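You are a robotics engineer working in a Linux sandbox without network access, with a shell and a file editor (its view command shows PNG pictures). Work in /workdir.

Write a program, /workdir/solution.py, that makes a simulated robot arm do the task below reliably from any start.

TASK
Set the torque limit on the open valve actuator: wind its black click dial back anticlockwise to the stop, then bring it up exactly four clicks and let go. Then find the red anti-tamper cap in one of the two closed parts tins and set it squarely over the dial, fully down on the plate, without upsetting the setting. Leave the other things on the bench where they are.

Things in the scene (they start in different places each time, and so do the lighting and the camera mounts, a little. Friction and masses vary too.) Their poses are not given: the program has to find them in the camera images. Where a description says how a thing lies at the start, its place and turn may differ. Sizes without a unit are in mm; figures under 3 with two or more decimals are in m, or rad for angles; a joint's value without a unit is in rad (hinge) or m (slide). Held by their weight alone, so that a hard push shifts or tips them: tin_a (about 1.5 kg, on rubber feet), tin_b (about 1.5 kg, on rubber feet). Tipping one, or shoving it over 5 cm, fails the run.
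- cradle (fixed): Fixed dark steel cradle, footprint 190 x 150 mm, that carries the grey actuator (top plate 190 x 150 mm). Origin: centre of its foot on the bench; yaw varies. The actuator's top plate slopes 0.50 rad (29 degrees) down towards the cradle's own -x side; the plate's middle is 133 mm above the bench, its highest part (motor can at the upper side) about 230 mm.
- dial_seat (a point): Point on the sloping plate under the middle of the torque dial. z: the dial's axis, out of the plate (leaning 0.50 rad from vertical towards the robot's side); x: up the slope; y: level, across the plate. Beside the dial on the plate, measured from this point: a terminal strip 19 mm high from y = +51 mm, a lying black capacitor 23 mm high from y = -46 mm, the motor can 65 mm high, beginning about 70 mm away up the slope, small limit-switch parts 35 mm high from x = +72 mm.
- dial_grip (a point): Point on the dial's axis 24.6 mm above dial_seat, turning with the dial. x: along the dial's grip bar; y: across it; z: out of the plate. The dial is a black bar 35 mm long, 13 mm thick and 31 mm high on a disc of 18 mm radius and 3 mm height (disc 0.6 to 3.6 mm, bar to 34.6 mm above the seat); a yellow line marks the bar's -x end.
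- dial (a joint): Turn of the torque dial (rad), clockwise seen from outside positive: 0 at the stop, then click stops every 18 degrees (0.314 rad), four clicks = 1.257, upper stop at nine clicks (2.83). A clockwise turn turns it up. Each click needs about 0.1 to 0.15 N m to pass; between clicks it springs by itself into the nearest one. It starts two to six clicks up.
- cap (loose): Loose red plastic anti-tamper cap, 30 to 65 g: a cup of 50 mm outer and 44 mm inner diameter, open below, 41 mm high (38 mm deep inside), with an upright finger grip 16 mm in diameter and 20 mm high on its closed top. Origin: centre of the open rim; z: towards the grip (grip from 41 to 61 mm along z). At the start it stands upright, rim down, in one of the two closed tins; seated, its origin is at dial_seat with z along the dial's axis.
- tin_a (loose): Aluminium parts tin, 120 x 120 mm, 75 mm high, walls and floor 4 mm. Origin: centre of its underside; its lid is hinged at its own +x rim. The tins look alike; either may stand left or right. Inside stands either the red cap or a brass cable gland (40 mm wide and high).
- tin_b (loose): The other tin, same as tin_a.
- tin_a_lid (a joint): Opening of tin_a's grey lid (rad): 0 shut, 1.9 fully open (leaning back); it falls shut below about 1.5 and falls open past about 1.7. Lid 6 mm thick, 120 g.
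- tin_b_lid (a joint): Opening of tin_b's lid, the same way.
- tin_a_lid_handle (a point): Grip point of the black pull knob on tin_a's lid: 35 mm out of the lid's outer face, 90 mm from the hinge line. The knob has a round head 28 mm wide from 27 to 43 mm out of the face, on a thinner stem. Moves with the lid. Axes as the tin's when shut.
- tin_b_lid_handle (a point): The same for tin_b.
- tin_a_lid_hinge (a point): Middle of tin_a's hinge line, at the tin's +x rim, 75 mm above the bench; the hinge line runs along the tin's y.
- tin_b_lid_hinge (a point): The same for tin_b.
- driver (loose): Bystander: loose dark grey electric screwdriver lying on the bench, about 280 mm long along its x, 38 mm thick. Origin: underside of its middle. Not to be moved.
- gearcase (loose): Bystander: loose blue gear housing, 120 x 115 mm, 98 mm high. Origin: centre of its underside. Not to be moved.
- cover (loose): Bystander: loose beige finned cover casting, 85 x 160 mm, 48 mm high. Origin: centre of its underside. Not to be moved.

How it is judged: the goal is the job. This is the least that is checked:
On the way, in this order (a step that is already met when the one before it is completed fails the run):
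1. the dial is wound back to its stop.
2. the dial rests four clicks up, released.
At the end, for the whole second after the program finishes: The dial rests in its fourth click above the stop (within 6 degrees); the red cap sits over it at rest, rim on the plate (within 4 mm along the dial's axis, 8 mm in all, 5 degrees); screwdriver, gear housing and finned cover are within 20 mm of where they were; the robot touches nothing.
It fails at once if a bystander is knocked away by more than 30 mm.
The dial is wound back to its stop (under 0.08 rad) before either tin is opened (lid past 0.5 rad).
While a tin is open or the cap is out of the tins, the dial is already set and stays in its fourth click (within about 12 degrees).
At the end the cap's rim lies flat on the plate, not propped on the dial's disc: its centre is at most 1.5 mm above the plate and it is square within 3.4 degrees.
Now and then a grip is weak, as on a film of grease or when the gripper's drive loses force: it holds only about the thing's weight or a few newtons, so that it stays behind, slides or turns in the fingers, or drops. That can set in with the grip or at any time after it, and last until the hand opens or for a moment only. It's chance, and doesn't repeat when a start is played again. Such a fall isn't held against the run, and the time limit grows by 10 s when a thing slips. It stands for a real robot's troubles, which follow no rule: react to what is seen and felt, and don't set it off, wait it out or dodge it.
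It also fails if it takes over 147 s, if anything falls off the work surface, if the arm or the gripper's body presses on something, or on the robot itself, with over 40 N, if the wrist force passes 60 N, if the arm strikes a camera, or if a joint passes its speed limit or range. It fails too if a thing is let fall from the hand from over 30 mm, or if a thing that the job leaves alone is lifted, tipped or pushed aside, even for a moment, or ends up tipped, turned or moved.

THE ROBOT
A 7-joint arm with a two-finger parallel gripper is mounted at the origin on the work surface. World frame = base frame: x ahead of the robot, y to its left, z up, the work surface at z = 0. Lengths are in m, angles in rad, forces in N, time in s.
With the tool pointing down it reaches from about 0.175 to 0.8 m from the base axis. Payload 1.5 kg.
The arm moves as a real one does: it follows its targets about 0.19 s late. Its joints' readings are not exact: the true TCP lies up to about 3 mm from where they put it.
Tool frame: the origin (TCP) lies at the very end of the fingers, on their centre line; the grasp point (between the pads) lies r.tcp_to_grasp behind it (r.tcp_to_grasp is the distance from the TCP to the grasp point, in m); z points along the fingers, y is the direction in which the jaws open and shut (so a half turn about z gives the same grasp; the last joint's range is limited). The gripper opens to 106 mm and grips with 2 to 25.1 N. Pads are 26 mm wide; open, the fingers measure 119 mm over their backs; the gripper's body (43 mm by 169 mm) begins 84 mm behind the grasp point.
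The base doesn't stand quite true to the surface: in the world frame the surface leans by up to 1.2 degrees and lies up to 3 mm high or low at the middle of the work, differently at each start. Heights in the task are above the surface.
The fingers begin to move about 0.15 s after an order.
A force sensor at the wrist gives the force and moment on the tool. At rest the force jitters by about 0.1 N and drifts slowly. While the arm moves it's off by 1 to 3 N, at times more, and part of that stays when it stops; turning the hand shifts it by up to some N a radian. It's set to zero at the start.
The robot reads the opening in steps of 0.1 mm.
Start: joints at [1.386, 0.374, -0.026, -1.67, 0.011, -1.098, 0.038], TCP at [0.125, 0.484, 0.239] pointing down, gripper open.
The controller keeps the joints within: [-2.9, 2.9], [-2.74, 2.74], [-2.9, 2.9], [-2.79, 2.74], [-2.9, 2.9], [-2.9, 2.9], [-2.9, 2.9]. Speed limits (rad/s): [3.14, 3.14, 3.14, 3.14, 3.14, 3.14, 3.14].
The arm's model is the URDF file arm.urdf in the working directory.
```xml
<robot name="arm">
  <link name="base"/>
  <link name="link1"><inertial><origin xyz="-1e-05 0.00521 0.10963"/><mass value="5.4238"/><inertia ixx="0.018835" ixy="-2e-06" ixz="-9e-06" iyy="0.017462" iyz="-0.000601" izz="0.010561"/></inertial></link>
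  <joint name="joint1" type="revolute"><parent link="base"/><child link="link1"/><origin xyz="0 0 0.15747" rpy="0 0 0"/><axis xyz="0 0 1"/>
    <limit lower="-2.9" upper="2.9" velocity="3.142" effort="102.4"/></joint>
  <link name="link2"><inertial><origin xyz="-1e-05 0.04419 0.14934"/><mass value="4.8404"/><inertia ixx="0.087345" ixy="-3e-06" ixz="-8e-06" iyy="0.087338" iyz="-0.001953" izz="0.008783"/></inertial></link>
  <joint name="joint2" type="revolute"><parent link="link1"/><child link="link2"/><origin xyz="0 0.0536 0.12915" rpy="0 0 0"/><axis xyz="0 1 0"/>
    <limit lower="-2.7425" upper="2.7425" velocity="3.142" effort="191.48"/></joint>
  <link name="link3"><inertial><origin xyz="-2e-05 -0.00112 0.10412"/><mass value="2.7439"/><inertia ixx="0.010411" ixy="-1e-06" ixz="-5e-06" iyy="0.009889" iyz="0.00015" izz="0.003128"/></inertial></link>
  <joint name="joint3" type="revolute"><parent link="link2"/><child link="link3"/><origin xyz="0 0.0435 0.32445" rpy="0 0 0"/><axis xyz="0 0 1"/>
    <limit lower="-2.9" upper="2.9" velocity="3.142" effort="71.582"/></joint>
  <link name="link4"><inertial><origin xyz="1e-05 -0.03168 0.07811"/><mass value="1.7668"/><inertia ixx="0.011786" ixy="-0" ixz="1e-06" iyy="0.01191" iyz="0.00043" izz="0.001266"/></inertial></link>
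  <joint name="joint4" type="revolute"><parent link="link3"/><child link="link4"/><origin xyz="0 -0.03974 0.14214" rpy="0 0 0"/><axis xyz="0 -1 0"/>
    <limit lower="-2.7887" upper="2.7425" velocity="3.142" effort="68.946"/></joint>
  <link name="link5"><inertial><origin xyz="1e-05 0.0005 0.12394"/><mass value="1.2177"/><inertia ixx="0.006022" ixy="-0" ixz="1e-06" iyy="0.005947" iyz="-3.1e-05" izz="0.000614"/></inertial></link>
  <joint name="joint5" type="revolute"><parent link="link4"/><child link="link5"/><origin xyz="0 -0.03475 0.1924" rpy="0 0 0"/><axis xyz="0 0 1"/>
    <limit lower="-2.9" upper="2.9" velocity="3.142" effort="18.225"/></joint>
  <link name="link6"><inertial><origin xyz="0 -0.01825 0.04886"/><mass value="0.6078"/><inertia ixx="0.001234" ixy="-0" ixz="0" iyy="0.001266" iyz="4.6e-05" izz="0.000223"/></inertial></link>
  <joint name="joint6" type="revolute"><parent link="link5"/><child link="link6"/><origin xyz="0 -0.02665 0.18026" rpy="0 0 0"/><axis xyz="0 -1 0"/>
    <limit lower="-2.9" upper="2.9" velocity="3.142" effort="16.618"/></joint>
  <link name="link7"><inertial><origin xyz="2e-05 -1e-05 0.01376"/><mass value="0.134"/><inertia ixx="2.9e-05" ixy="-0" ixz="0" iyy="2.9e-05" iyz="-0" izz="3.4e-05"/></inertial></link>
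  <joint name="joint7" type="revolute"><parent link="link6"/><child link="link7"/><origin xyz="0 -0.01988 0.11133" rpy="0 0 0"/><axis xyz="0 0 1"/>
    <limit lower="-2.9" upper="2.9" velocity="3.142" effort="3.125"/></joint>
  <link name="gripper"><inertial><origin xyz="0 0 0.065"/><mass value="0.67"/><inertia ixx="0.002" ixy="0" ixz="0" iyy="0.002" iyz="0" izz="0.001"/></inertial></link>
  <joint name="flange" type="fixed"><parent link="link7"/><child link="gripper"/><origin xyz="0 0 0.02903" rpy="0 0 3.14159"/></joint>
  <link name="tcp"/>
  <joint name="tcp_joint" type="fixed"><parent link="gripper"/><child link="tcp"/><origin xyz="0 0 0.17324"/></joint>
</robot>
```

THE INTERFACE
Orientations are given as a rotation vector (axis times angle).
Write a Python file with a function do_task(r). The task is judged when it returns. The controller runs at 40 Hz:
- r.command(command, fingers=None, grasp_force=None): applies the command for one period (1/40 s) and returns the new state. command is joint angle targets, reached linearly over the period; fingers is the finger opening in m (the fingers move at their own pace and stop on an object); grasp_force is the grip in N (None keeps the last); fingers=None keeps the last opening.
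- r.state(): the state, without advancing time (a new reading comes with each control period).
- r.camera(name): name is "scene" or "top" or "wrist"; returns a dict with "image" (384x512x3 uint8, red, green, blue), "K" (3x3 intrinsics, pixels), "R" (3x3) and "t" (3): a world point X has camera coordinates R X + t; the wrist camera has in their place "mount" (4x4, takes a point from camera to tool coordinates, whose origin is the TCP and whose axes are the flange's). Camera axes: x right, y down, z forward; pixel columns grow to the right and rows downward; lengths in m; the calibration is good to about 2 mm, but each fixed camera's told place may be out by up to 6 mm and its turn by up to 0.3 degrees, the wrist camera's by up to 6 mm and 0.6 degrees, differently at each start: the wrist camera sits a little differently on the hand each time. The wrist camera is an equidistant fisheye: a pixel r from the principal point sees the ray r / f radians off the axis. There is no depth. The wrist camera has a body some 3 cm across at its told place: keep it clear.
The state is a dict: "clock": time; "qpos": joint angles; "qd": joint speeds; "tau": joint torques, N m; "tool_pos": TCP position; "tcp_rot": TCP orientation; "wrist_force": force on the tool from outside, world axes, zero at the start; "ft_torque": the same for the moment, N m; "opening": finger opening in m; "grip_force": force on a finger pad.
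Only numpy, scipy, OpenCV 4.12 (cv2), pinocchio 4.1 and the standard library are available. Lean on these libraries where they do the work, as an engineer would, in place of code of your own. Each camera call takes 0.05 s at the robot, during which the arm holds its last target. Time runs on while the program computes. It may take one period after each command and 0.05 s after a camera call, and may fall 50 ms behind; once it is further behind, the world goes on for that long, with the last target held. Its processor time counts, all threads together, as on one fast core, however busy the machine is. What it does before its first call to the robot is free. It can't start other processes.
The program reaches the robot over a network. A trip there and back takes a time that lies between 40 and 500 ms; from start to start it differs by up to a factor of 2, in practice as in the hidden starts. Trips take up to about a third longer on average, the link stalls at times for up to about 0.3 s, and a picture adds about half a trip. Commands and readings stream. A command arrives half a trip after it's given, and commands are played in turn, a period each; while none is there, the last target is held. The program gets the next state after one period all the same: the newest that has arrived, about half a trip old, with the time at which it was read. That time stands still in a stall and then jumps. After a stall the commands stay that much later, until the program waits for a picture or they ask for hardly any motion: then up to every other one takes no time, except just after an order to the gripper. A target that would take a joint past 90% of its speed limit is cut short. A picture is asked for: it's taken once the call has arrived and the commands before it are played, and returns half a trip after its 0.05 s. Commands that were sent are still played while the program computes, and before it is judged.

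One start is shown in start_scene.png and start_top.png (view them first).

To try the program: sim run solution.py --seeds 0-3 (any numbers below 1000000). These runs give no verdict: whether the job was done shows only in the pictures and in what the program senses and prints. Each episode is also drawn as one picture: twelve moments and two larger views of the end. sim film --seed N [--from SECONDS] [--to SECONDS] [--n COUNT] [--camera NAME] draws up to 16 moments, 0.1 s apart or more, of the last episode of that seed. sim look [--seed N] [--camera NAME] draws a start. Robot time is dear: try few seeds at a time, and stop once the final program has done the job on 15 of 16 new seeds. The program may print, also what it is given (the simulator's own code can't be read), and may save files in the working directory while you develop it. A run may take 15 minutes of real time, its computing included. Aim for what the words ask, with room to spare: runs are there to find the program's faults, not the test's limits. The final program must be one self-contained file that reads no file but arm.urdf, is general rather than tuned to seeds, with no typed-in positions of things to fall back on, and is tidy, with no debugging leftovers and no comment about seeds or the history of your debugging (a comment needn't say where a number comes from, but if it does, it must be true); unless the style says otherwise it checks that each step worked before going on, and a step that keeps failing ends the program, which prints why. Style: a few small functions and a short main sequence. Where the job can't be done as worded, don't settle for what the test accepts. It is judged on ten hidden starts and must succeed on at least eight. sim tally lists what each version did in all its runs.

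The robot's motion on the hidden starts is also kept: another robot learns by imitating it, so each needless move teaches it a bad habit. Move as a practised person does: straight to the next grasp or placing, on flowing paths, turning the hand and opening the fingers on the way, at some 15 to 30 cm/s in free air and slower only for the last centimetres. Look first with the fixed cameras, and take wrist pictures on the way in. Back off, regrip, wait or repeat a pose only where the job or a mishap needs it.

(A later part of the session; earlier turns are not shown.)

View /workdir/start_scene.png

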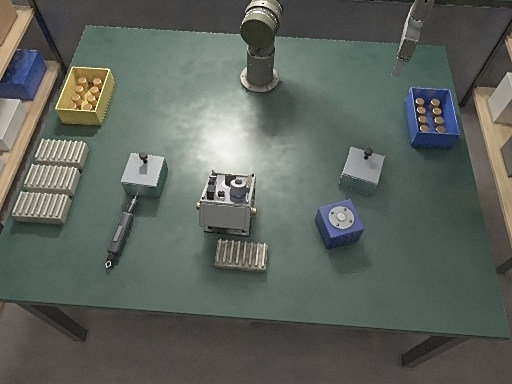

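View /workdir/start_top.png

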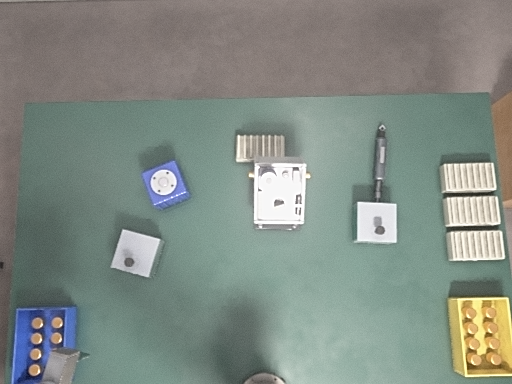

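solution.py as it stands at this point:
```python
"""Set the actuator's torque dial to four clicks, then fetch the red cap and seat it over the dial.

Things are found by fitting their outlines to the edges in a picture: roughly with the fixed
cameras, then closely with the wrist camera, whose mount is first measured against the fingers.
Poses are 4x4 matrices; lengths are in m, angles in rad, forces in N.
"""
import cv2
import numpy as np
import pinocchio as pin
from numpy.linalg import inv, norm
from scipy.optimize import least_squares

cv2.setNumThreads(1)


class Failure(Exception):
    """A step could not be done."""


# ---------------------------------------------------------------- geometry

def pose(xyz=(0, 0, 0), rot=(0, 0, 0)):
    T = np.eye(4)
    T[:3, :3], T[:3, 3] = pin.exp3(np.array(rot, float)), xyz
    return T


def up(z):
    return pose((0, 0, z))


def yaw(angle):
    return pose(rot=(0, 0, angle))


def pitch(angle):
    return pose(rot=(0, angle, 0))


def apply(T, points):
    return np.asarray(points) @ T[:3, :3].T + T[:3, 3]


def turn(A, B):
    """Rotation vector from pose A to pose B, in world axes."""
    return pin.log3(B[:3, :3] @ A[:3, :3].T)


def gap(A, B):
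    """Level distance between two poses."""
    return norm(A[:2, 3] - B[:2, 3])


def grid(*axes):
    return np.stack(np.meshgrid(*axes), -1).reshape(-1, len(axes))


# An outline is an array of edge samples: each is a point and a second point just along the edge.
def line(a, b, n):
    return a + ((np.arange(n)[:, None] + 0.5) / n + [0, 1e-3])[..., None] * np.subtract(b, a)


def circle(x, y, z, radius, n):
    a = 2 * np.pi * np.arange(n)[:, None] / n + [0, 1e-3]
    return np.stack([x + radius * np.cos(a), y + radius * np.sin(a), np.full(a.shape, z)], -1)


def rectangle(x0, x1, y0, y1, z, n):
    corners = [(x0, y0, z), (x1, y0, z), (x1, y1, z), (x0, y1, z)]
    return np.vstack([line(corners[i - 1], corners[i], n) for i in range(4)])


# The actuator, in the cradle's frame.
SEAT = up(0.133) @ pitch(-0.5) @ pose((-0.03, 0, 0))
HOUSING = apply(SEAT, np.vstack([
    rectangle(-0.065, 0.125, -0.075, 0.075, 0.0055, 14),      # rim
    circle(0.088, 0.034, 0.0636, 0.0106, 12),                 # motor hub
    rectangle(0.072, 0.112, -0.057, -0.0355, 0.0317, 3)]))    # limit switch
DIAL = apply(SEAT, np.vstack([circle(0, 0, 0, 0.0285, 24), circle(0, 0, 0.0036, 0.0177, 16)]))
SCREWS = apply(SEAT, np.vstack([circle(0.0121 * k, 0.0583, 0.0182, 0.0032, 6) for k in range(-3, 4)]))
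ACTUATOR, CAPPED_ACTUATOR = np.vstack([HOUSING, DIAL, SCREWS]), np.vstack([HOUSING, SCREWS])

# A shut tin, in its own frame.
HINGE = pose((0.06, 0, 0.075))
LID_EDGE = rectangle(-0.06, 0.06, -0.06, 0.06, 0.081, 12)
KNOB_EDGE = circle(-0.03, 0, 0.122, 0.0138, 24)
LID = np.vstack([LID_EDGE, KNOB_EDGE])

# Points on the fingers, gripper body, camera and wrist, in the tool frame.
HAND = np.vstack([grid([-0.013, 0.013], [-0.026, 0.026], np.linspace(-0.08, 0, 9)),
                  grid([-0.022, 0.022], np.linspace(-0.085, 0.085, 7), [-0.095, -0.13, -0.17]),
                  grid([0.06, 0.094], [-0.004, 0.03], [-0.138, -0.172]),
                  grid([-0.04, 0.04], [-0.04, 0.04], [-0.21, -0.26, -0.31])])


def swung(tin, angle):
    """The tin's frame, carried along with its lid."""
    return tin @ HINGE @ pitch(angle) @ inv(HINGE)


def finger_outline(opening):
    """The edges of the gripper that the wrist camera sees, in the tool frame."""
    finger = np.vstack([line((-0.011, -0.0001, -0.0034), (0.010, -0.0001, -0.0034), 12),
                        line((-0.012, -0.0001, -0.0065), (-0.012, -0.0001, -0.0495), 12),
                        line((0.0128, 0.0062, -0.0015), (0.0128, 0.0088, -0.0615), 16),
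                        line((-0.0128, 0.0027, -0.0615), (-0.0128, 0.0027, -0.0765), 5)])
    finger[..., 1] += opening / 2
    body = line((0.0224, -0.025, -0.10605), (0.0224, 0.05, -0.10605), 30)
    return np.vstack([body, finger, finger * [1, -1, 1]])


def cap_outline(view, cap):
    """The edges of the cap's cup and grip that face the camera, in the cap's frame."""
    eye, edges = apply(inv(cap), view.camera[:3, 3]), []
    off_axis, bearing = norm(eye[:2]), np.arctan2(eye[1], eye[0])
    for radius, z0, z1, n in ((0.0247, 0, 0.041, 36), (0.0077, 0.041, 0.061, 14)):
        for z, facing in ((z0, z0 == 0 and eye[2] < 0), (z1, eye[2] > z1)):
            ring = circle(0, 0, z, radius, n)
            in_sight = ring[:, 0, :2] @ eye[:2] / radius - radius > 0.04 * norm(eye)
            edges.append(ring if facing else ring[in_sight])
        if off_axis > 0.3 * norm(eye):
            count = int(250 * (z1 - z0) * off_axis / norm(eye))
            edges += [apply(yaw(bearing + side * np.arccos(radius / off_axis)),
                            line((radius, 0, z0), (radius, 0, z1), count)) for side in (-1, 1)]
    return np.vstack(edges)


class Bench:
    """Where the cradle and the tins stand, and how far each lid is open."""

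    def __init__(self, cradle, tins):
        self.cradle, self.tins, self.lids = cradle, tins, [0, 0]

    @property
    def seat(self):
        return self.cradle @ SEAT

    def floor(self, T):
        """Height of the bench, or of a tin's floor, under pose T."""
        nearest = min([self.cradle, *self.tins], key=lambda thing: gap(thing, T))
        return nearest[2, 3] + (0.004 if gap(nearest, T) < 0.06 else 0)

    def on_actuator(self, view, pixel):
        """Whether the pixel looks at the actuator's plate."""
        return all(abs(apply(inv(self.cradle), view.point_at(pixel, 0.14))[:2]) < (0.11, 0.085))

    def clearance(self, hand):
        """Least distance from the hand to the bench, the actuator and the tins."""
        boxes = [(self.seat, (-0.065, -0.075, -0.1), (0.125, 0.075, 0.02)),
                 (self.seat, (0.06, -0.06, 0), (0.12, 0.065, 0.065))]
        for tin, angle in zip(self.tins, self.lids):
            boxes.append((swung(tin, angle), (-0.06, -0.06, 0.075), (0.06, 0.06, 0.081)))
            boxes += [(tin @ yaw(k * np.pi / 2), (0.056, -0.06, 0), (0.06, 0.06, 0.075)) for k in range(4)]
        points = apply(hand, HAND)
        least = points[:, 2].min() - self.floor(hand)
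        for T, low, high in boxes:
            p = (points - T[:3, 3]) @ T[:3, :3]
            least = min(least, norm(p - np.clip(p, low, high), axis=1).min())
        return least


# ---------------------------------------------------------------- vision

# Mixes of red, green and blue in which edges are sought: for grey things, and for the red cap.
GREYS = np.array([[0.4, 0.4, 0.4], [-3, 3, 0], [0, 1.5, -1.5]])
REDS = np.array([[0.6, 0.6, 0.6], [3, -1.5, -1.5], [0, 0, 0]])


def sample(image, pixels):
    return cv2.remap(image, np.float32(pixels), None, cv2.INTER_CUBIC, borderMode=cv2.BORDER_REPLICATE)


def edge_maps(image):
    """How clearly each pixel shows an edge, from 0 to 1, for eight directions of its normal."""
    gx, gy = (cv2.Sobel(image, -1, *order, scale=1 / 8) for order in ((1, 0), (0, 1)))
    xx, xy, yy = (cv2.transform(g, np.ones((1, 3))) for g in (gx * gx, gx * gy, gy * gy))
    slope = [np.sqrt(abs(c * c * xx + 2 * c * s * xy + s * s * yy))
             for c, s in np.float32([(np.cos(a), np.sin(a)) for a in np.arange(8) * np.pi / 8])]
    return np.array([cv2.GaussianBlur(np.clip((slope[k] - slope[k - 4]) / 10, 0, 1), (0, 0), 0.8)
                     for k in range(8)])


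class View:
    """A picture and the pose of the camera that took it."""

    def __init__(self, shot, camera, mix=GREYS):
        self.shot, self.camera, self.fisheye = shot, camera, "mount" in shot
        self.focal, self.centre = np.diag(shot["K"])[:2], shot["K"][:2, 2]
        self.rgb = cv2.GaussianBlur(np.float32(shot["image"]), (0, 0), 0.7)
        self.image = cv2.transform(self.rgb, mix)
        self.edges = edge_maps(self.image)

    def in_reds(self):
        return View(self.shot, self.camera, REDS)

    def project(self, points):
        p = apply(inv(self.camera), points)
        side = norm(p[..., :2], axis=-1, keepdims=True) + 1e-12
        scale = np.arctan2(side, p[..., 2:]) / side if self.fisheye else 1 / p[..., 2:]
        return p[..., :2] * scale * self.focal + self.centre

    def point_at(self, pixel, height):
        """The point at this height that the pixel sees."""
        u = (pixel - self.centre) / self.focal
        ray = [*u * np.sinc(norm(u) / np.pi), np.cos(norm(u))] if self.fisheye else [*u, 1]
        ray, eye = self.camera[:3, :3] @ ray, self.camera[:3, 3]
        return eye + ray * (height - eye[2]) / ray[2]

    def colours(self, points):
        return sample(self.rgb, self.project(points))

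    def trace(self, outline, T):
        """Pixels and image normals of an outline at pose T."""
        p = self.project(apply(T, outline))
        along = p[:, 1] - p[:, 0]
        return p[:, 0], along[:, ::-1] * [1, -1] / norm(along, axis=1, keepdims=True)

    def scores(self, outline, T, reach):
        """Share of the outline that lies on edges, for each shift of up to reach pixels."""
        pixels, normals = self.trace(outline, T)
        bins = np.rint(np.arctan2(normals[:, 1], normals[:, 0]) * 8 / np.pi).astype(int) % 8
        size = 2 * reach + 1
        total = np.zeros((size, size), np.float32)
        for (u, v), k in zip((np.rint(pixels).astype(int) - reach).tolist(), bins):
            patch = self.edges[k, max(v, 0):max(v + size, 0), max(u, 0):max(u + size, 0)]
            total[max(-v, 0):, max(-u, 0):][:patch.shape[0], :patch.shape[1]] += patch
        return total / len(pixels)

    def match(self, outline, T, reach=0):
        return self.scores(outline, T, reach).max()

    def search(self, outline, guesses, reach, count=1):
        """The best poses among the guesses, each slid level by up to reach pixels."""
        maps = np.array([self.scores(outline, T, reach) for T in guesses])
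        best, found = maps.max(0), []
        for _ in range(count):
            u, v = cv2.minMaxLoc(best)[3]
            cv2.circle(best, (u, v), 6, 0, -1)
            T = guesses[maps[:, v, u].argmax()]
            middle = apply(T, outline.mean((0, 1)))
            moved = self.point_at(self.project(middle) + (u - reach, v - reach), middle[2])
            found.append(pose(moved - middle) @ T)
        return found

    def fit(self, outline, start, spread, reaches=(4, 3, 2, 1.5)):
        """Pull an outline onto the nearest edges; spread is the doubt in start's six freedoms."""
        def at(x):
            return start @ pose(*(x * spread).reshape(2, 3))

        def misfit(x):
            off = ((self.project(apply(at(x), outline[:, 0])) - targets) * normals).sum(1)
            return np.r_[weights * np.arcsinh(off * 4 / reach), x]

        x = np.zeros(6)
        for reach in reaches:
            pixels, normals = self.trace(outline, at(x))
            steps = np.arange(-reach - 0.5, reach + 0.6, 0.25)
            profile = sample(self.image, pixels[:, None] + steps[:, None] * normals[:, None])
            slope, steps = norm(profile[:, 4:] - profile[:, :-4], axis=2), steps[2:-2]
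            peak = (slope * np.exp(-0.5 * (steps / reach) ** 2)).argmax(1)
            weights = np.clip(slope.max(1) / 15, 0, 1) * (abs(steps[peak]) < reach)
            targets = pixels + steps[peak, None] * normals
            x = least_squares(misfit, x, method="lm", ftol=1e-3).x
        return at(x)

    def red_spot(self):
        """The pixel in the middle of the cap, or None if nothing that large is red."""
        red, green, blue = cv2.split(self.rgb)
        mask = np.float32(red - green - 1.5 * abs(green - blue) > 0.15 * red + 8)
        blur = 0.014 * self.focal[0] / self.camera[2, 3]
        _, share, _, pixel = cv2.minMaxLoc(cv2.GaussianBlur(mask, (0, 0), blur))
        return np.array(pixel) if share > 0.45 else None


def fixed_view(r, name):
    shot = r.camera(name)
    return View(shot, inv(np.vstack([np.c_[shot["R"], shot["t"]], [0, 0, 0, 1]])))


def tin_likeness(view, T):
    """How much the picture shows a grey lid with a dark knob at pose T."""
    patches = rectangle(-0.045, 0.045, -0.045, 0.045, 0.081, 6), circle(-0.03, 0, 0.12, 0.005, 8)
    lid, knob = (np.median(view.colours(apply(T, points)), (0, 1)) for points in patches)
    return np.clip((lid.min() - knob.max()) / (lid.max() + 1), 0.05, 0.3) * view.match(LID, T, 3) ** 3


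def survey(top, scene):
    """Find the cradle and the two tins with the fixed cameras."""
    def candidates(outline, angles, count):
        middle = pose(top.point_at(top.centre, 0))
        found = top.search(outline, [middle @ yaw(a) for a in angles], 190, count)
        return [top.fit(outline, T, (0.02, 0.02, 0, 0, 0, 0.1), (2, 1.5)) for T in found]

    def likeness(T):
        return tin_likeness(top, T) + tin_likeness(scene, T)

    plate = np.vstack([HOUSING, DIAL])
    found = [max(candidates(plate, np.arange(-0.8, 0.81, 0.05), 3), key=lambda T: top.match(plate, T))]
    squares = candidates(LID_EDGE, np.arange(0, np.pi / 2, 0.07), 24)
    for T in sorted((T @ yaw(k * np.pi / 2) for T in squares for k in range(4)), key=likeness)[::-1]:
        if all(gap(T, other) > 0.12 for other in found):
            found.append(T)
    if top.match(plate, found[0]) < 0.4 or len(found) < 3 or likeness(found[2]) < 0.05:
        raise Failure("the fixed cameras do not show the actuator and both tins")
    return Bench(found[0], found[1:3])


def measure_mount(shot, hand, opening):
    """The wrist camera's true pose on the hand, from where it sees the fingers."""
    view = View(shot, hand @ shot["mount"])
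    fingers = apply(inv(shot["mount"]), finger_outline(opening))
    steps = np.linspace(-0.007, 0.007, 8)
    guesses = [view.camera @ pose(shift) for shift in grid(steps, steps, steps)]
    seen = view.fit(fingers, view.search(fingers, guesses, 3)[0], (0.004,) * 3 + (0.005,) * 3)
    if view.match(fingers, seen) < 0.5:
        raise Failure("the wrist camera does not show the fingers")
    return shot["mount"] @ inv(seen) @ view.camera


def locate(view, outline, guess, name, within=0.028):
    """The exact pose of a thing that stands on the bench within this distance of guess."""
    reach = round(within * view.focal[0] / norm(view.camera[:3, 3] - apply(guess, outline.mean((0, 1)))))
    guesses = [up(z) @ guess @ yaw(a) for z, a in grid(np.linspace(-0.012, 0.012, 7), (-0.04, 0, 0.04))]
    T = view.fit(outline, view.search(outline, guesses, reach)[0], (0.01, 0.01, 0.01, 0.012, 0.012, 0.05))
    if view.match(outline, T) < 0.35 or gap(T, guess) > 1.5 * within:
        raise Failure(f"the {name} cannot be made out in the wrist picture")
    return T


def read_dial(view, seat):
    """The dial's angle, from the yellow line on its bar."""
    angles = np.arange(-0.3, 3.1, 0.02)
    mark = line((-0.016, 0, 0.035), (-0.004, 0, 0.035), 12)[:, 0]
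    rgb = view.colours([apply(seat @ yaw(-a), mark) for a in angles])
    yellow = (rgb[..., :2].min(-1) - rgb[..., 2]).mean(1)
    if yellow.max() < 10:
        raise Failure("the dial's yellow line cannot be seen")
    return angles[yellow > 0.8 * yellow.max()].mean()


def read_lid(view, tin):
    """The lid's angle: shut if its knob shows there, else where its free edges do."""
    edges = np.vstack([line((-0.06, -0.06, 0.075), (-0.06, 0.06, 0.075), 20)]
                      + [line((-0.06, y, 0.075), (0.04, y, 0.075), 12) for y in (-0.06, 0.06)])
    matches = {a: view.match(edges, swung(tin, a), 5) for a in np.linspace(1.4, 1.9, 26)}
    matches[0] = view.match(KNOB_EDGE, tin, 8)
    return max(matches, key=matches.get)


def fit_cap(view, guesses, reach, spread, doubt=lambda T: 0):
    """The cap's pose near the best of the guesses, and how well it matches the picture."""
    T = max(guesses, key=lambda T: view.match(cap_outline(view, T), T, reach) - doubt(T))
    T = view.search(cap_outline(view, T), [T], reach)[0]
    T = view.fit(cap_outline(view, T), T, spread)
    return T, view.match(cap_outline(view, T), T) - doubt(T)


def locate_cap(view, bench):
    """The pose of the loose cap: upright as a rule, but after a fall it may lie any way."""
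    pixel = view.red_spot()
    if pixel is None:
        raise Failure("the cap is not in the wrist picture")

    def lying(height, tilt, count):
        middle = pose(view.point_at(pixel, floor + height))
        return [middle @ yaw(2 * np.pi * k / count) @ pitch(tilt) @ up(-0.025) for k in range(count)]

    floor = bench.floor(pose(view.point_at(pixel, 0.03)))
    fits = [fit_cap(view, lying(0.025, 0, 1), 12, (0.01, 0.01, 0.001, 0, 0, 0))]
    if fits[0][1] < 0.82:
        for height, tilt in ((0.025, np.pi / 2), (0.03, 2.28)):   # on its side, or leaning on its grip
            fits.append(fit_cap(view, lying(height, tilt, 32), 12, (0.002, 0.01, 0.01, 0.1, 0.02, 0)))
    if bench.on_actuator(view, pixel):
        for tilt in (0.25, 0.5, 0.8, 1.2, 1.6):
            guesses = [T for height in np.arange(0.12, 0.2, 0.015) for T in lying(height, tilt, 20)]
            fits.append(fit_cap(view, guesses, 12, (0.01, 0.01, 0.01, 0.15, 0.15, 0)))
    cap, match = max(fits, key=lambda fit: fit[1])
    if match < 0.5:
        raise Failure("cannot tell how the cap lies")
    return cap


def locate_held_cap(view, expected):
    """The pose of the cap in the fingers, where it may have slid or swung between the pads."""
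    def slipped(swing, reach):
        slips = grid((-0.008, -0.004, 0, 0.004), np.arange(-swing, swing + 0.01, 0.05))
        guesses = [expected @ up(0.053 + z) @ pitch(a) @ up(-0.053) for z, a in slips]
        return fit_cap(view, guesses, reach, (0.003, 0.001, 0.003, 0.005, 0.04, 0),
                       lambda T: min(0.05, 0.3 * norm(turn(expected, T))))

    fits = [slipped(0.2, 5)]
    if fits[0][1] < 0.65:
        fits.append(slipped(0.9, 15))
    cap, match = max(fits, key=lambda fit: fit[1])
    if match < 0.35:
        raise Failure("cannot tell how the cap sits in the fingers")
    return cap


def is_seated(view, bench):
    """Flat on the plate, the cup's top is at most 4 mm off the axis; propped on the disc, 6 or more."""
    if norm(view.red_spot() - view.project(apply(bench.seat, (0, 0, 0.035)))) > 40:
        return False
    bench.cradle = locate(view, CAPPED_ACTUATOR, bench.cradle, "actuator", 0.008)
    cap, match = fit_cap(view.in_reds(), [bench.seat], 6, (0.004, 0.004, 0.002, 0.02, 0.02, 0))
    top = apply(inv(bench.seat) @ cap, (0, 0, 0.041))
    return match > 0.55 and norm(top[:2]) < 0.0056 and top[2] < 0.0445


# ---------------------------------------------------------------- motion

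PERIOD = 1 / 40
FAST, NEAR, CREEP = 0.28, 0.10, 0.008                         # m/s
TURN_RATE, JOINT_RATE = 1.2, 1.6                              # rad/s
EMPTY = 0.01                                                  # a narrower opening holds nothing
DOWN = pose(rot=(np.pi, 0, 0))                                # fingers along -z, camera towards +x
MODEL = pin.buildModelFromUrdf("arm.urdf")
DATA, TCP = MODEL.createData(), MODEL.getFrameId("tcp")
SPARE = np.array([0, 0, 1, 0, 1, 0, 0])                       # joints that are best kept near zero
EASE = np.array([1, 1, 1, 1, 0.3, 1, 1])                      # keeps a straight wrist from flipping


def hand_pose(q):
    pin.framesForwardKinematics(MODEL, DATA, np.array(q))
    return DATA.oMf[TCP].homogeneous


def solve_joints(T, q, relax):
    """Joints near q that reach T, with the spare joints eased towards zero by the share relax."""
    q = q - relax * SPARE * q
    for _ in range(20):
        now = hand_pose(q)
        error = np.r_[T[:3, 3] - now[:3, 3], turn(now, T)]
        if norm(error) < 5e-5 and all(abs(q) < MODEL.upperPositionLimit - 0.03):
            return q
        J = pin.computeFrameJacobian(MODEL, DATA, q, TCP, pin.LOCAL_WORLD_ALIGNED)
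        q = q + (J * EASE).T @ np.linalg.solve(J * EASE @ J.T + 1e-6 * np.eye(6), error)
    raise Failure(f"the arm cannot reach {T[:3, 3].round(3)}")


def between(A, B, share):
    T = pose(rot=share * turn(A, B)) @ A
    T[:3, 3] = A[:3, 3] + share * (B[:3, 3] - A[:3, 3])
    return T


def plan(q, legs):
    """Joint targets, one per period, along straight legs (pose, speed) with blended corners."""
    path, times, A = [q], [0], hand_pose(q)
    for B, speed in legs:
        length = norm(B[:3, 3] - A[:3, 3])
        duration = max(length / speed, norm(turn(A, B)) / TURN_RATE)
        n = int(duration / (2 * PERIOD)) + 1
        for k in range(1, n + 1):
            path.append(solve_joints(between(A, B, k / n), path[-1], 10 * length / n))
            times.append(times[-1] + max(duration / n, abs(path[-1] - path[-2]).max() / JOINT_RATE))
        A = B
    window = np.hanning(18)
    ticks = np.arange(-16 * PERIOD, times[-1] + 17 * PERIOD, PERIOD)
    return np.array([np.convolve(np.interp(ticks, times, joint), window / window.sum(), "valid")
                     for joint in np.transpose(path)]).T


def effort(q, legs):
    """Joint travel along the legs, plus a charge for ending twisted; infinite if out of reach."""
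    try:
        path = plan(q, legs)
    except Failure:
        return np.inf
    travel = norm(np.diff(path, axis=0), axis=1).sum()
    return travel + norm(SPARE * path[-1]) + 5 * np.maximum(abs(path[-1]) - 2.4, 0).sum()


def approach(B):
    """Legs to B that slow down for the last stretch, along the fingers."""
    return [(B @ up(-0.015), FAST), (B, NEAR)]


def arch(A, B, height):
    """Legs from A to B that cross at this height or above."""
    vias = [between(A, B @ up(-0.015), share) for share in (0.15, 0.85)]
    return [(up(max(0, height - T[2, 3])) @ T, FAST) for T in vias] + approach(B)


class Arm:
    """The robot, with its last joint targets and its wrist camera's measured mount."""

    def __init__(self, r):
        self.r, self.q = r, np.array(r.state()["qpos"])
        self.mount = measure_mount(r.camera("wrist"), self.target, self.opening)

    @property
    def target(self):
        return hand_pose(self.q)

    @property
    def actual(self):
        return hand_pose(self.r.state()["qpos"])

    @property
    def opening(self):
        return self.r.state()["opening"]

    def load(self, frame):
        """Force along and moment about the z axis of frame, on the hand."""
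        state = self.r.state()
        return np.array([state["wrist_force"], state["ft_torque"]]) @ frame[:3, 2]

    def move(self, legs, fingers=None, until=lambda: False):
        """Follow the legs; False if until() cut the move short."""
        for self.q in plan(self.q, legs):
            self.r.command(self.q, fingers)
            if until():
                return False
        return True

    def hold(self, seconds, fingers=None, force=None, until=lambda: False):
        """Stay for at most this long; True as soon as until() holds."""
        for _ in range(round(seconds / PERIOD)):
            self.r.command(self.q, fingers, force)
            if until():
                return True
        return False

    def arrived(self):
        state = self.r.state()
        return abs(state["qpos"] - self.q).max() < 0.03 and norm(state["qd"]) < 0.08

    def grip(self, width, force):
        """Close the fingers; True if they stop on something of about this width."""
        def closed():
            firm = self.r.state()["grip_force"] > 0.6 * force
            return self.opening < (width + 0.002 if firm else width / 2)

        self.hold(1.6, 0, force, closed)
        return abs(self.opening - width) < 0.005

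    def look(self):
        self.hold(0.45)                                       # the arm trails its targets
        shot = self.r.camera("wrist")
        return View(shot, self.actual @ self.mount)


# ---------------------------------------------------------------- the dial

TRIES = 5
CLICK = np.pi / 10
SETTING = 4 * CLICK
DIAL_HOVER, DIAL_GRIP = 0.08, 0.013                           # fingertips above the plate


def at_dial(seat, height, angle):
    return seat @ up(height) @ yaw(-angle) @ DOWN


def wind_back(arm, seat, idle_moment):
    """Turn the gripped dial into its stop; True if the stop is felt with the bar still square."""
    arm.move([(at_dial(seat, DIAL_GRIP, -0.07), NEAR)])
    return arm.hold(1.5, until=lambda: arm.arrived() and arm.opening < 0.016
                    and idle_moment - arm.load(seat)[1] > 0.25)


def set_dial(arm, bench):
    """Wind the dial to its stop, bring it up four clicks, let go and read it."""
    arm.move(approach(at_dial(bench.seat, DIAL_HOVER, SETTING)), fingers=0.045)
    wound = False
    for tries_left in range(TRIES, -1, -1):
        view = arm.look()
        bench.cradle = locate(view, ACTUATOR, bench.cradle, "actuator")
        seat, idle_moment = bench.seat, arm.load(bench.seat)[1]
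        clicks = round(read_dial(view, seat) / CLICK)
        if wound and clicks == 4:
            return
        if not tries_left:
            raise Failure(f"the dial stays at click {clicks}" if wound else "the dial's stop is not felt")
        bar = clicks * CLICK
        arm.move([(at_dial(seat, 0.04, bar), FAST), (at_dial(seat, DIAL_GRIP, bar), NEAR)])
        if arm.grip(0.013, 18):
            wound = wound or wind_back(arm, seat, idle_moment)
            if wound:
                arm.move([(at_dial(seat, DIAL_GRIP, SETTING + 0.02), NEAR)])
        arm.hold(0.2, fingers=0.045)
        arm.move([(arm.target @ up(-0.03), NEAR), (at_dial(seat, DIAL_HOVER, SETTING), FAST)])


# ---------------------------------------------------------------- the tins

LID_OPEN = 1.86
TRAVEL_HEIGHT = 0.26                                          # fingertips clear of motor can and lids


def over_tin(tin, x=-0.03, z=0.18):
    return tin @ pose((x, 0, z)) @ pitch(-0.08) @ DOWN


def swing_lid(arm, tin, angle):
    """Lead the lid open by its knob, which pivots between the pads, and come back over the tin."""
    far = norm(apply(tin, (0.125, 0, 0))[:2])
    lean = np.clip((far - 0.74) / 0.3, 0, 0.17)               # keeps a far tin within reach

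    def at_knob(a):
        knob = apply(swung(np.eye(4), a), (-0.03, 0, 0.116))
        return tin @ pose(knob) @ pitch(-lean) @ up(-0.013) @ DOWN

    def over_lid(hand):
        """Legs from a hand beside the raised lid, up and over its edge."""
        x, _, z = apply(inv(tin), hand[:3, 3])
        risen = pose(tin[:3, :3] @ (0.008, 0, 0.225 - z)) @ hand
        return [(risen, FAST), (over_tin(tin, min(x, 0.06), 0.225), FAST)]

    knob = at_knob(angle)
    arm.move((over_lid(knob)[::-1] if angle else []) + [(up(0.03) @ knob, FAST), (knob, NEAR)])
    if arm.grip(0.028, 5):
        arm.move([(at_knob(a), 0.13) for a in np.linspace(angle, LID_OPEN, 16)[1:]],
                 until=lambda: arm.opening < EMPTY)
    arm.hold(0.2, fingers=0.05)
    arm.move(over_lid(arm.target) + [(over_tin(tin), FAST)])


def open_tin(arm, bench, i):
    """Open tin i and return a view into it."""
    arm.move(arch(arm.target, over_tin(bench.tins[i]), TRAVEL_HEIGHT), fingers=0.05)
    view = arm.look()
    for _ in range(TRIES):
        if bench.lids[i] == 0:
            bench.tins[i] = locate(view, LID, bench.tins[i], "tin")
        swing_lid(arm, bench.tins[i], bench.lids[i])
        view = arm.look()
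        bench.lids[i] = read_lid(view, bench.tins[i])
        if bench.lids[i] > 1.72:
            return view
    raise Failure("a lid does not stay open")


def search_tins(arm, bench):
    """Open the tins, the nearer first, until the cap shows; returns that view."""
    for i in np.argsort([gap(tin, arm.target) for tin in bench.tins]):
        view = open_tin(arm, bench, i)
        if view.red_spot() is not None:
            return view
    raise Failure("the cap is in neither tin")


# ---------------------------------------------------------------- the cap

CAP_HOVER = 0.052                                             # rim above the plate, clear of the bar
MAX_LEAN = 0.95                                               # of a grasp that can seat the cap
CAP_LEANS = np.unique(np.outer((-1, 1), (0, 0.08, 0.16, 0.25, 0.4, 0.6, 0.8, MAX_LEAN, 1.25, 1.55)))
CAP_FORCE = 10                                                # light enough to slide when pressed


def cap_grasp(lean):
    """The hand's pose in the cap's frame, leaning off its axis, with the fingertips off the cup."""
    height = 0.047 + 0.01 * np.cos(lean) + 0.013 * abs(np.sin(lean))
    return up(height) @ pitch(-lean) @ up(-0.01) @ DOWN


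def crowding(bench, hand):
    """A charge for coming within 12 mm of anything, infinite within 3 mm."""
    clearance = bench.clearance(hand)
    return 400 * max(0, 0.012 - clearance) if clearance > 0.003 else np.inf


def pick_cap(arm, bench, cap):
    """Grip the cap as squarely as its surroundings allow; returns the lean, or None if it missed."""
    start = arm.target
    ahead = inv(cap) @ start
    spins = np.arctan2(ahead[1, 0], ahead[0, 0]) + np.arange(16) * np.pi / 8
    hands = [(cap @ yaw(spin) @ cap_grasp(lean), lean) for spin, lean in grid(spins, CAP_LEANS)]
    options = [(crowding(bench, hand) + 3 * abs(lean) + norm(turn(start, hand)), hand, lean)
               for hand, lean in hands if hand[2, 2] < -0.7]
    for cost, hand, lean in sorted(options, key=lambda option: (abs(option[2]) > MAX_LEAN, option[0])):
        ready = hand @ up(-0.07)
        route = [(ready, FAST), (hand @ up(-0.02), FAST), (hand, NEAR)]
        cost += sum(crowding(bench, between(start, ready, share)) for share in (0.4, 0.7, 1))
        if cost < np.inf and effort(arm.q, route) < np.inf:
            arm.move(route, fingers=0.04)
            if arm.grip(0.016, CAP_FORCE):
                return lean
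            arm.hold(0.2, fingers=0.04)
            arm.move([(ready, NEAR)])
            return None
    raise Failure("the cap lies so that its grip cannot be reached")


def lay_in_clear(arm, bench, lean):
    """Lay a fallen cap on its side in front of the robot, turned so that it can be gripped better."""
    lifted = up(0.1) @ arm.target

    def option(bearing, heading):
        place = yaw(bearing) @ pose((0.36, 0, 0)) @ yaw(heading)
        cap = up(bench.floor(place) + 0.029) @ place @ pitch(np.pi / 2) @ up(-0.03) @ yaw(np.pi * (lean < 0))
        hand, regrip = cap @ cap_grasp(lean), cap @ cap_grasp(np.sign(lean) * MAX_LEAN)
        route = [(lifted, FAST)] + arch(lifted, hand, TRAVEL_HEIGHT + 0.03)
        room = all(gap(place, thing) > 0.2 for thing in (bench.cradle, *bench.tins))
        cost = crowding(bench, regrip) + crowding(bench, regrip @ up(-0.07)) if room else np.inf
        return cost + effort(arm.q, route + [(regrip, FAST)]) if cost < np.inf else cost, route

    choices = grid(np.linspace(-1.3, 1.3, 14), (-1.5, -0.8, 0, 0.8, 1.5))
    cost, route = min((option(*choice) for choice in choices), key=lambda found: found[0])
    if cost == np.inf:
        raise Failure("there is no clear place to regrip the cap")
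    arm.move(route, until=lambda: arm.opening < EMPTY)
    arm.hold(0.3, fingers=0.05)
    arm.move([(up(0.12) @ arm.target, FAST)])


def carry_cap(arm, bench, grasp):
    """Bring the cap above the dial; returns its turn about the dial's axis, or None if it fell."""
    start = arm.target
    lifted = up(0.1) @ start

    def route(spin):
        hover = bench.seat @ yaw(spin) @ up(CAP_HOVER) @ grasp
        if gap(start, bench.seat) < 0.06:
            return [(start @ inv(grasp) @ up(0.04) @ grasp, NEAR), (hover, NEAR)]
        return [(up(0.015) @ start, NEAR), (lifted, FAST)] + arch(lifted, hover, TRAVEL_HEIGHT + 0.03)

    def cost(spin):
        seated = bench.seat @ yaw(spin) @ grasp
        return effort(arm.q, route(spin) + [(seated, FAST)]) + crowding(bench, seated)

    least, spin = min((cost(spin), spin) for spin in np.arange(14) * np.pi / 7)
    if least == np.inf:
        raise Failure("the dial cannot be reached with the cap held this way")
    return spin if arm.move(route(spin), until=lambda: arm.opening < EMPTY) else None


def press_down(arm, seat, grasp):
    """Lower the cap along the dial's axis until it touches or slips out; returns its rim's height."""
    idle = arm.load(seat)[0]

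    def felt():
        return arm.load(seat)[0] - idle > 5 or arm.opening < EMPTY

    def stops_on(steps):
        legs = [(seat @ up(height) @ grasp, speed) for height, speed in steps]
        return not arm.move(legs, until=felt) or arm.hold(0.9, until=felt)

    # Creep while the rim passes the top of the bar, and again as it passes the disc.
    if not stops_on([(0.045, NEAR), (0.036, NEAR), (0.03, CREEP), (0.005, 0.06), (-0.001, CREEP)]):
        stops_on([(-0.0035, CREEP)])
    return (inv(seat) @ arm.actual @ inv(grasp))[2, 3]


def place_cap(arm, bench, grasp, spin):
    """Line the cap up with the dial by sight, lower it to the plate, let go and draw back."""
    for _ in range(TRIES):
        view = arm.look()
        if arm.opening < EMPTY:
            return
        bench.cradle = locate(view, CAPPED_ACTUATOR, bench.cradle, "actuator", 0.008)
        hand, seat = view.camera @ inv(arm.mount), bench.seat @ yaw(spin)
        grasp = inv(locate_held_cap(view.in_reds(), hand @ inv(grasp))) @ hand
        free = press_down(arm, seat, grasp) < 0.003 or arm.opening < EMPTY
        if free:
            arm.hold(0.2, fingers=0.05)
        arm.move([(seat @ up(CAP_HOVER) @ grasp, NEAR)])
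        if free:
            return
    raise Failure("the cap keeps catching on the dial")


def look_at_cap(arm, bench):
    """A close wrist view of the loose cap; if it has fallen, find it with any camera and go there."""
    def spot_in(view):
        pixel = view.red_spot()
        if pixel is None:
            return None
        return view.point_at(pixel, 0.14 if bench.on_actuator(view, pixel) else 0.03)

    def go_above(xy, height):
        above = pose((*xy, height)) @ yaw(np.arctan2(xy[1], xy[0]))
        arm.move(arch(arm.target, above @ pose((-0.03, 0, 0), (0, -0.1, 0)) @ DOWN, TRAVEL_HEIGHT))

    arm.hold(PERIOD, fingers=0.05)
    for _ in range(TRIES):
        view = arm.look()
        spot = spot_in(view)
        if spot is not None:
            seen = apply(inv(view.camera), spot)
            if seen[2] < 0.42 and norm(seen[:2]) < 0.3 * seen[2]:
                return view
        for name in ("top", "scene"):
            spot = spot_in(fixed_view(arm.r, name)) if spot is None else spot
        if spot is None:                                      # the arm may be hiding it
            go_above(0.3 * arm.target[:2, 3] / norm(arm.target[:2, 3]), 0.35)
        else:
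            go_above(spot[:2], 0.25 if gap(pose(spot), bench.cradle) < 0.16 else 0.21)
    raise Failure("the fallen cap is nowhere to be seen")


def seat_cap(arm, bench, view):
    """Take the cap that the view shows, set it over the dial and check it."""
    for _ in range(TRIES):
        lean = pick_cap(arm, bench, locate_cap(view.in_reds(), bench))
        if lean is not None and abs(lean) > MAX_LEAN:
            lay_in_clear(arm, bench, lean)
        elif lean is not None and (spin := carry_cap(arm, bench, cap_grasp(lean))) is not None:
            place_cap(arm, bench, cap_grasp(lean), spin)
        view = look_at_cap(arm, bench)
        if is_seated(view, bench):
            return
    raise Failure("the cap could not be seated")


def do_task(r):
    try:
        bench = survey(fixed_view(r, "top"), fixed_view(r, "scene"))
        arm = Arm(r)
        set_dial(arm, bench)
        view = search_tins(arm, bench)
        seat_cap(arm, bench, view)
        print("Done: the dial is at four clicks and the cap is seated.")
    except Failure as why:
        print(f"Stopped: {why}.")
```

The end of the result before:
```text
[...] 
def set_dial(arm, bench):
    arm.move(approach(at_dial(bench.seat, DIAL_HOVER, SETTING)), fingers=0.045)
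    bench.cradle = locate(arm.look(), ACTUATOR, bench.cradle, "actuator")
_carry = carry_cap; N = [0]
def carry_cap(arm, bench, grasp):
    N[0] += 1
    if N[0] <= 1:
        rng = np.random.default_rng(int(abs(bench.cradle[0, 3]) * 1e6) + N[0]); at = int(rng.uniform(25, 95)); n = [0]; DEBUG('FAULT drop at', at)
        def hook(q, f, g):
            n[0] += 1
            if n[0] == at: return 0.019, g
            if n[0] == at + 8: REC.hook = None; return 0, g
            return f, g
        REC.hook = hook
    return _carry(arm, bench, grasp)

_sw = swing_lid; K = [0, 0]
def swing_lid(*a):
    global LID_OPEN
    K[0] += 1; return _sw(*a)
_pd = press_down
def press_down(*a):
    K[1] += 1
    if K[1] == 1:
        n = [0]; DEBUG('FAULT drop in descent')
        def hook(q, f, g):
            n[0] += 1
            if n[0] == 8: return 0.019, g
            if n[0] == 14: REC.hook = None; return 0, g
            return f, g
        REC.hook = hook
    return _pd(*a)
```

```bash
cd /workdir && python3 - <<'E'
s=open('solution.py').read()
s=s.replace('''        """Least distance from the hand to the bench, the actuator and the tins."""''','''        """Least distance from the hand to the bench, the robot's column, the actuator and the tins."""''')
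s=s.replace('''        least = points[:, 2].min() - self.floor(hand)
''','''        least = min(points[:, 2].min() - self.floor(hand), norm(points[:, :2], axis=1).min() - 0.14)
''')
s=s.replace('''    q = q - relax * SPARE * q
''','''    if norm(T[:2, 3]) < 0.19:
        raise Failure(f"the hand would come too near the robot's base at {T[:3, 3].round(3)}")
    q = q - relax * SPARE * q
''')
s=s.replace('''        cap = up(bench.floor(place) + 0.029) @ place @ pitch(np.pi / 2) @ up(-0.03) @ yaw(np.pi * (lean < 0))
''','''        cap = place @ up(bench.floor(place) + 0.029) @ pitch(np.pi / 2) @ up(-0.03) @ yaw(np.pi * (lean < 0))
''')
s=s.replace('''        room = all(gap(place, thing) > 0.2 for thing in (bench.cradle, *bench.tins))
        cost = crowding(bench, regrip) + crowding(bench, regrip @ up(-0.07)) if room else np.inf
        return cost + effort(arm.q, route + [(regrip, FAST)]) if cost < np.inf else cost, route
''','''        if any(gap(place, thing) < 0.2 for thing in (bench.cradle, *bench.tins)):
            return np.inf, route
        cost = crowding(bench, regrip) + crowding(bench, regrip @ up(-0.07))
        if cost < np.inf:
            cost += effort(arm.q, route + [(regrip, FAST)])
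        return cost, route
''')
open('solution.py','w').write(s)
E
awk 'length>108{print FILENAME": "FNR": "length}' solution.py; cat dev/t13.py; time python3 dev/t13.py | tail -30; sim tally | tail -30
```

View /workdir/start_top.png

```text
solution.py: 694: 109
import sys;sys.path.insert(0,'.')
from solution import *
import pickle,time
np.set_printoptions(precision=2,suppress=True,linewidth=200)
D=[pickle.load(open(f'data/start_{i}.pkl','rb')) for i in range(12)]
for s in range(100,140): D.append({c:{**D[2][c],'image':cv2.imread(f'looks/{c}_{s}.png')[...,::-1].copy()} for c in('top','wrist')})
X=np.load('data/X.npy');E=[]
for d,x in zip(D,X):
    M=measure_mount(d['wrist'],DOWN,.1059);E.append(apply(M@inv(d['wrist']['mount']@pose(x[:3],x[3:])),[0,0,.06])*1e3-[0,0,60])
print(np.mean(E,0),np.std(E,0),np.abs(E-np.mean(E,0)).max(0))
# kinematic dry run
class Fake(Arm):
    def __init__(s): s.q=np.array([1.386,0.374,-0.026,-1.67,0.011,-1.098,0.038]);s.Q=[]
    def move(s,legs,fingers=None,until=None): p=plan(s.q,legs);s.q=p[-1];s.Q.append(p);return True
    def hold(s,*a,**k): return True
    def grip(s,*a): return True
P=pickle.load(open('data/poses.pkl','rb'));W=[];A=[];rng=np.random.default_rng(0)
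for j,(c,a,b) in enumerate(P):
  for n in(1,2):
    arm=Fake();B=Bench(c,sorted([a,b],key=lambda T:gap(T,c)));s=B.seat
    try:
        arm.move([(at_dial(s,.08,SETTING),FAST)]);arm.move([(at_dial(s,.04,1.88),FAST),(at_dial(s,.013,1.88),NEAR)]);arm.move([(at_dial(s,.013,-.07),NEAR)]);arm.move([(at_dial(s,.013,SETTING),NEAR)]);arm.move([(at_dial(s,.08,SETTING),FAST)])
        cl=[]
        for i in range(n):
            t=B.tins[i];arm.move(arch(arm.target,over_tin(t),TRAVEL_HEIGHT));cl.append(min(B.clearance(hand_pose(q)) for q in arm.Q[-1][::3]));swing_lid(arm,t,0);B.lids[i]=1.9
        c2=min(B.clearance(hand_pose(q)) for q in arm.Q[-1])
        t0=time.time();g=cap_grasp(pick_cap(arm,B,t@pose((*rng.uniform(-.015,.015,2),.004))));t1=time.time();c3=min(B.clearance(hand_pose(q)) for q in arm.Q[-1]);sp=carry_cap(arm,B,g);t2=time.time()
        c4=min(B.clearance(hand_pose(q)) for q in arm.Q[-1][::2])
        import solution;H0=solution.HAND;solution.HAND=apply(inv(g),np.vstack([circle(0,0,z,.025,12)[:,0] for z in(0,.02,.04)]));c5=min(B.clearance(hand_pose(q)) for q in arm.Q[-1][20::2]);solution.HAND=H0
        arm.move([(s@yaw(sp)@g,NEAR)])
    except Failure as e: print(j,n,e,arm.q);continue
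    Q=np.vstack(arm.Q);A.append(Q);W.append([min(cl)*1e3,c2*1e3,c3*1e3,c4*1e3,c5*1e3,np.arcsin(g[0,2]),t1-t0,t2-t1,len(Q)/40,abs(np.diff(Q,axis=0)).max()*40,abs(arm.q[2]),abs(arm.q[4]),abs(arm.q[6]),(sp+np.pi)%(2*np.pi)-np.pi])
A=np.vstack(A);print(A.min(0),A.max(0),np.percentile(W,[0,5,50,95,100],axis=0),sep='\n')
ok=0;Z=[]
for c,a,b in P:
    arm=Fake();B=Bench(c,[a,b]);B.lids=[1.9,1.9]
    try:
        cap=c@pose((-.2,0,.025))@yaw(rng.uniform(-.7,.7))@pitch(np.pi/2)@up(-.02);p=cap[:2,3]
        arm.move(arch(arm.target,pose((*p,.21))@yaw(np.arctan2(p[1],p[0]))@pose((-.03,0,0),(0,-.1,0))@DOWN,.26))
        l=pick_cap(arm,B,cap)
        if abs(l)>1: t=time.time();lay_in_clear(arm,B,l);Z.append([l,time.time()-t,*arm.target[:2,3],abs(np.vstack(arm.Q)[:,3]).max()])
        ok+=1
    except Failure as e: print(e)
print(ok,len(Z),np.percentile(Z,[0,50,100],axis=0))
[ 0.75  0.14 -1.59] [0.15 0.07 0.09] [0.44 0.18 0.33]
[-1.14 -0.16 -0.87 -2.53 -1.13 -1.44 -2.42]
[ 1.56  1.03  0.73 -0.58  0.93  0.15  2.66]
[[25.77  1.71 11.08 10.77 15.7  -0.08  0.05  0.07 18.07  1.07  0.    0.    0.   -3.14]
 [32.27  5.38 11.46 11.44 16.24 -0.08  0.05  0.07 18.28  1.13  0.03  0.04  0.1  -2.24]
 [34.66  7.49 15.99 15.99 19.29  0.08  0.05  0.08 22.25  1.37  0.23  0.26  0.68 -0.45]
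 [34.67  7.49 23.05 23.05 27.43  0.16  0.05  0.09 27.05  1.6   0.49  0.65  1.68  1.8 ]
 [34.67  7.49 24.   24.   28.73  0.16  0.06  0.1  27.6   1.6   0.68  1.13  2.42  2.24]]
the cap lies so that its grip cannot be reached
53 53 [[ 1.55  0.18  0.18 -0.35  2.17]
 [ 1.55  0.28  0.34 -0.04  2.23]
 [ 1.55  0.44  0.39  0.35  2.48]]
versions 1-1: 2 runs
version 2, dev/cap0.py: 12 runs, on seeds 2-11,116,124; peak wrist force 0 N, highest fall 0 mm, largest shift of a thing to be left alone 0 mm
version 3, dev/survey.py: 2 runs, on seeds 1-2; peak wrist force 1 N, highest fall 0 mm, largest shift of a thing to be left alone 0 mm
version 4, try.py: 1 runs, on seeds 1; peak wrist force 31 N, highest fall 0 mm, largest shift of a thing to be left alone 1 mm
version 5, try.py: 3 runs, on seeds 2-4; peak wrist force 23 N, highest fall 0 mm, largest shift of a thing to be left alone 1 mm
version 6, try.py: 1 runs, on seeds 4; peak wrist force 1 N, highest fall 0 mm, largest shift of a thing to be left alone 0 mm
version 7, try.py: 4 runs, on seeds 5-8; peak wrist force 22 N, highest fall 0 mm, largest shift of a thing to be left alone 0 mm
version 8, try.py: 1 runs, on seeds 9; peak wrist force 23 N, highest fall 0 mm, largest shift of a thing to be left alone 0 mm
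version 9, try.py: 4 runs, on seeds 1-2,4-5; peak wrist force 20 N, highest fall 226 mm, largest shift of a thing to be left alone 0 mm
version 10, try.py: 4 runs, on seeds 0,7,10-11; peak wrist force 19 N, highest fall 202 mm, largest shift of a thing to be left alone 0 mm
version 11, try.py: 2 runs, on seeds 0,10; peak wrist force 21 N, highest fall 131 mm, largest shift of a thing to be left alone 0 mm
version 12, try.py: 1 runs, on seeds 10; peak wrist force 39 N, highest fall 111 mm, largest shift of a thing to be left alone 0 mm
version 13, try.py: 2 runs, on seeds 1,7; peak wrist force 18 N, highest fall 180 mm, largest shift of a thing to be left alone 0 mm
The program as it stands hasn't run.

real	0m49.755s
user	0m49.873s
sys	0m0.409s
```

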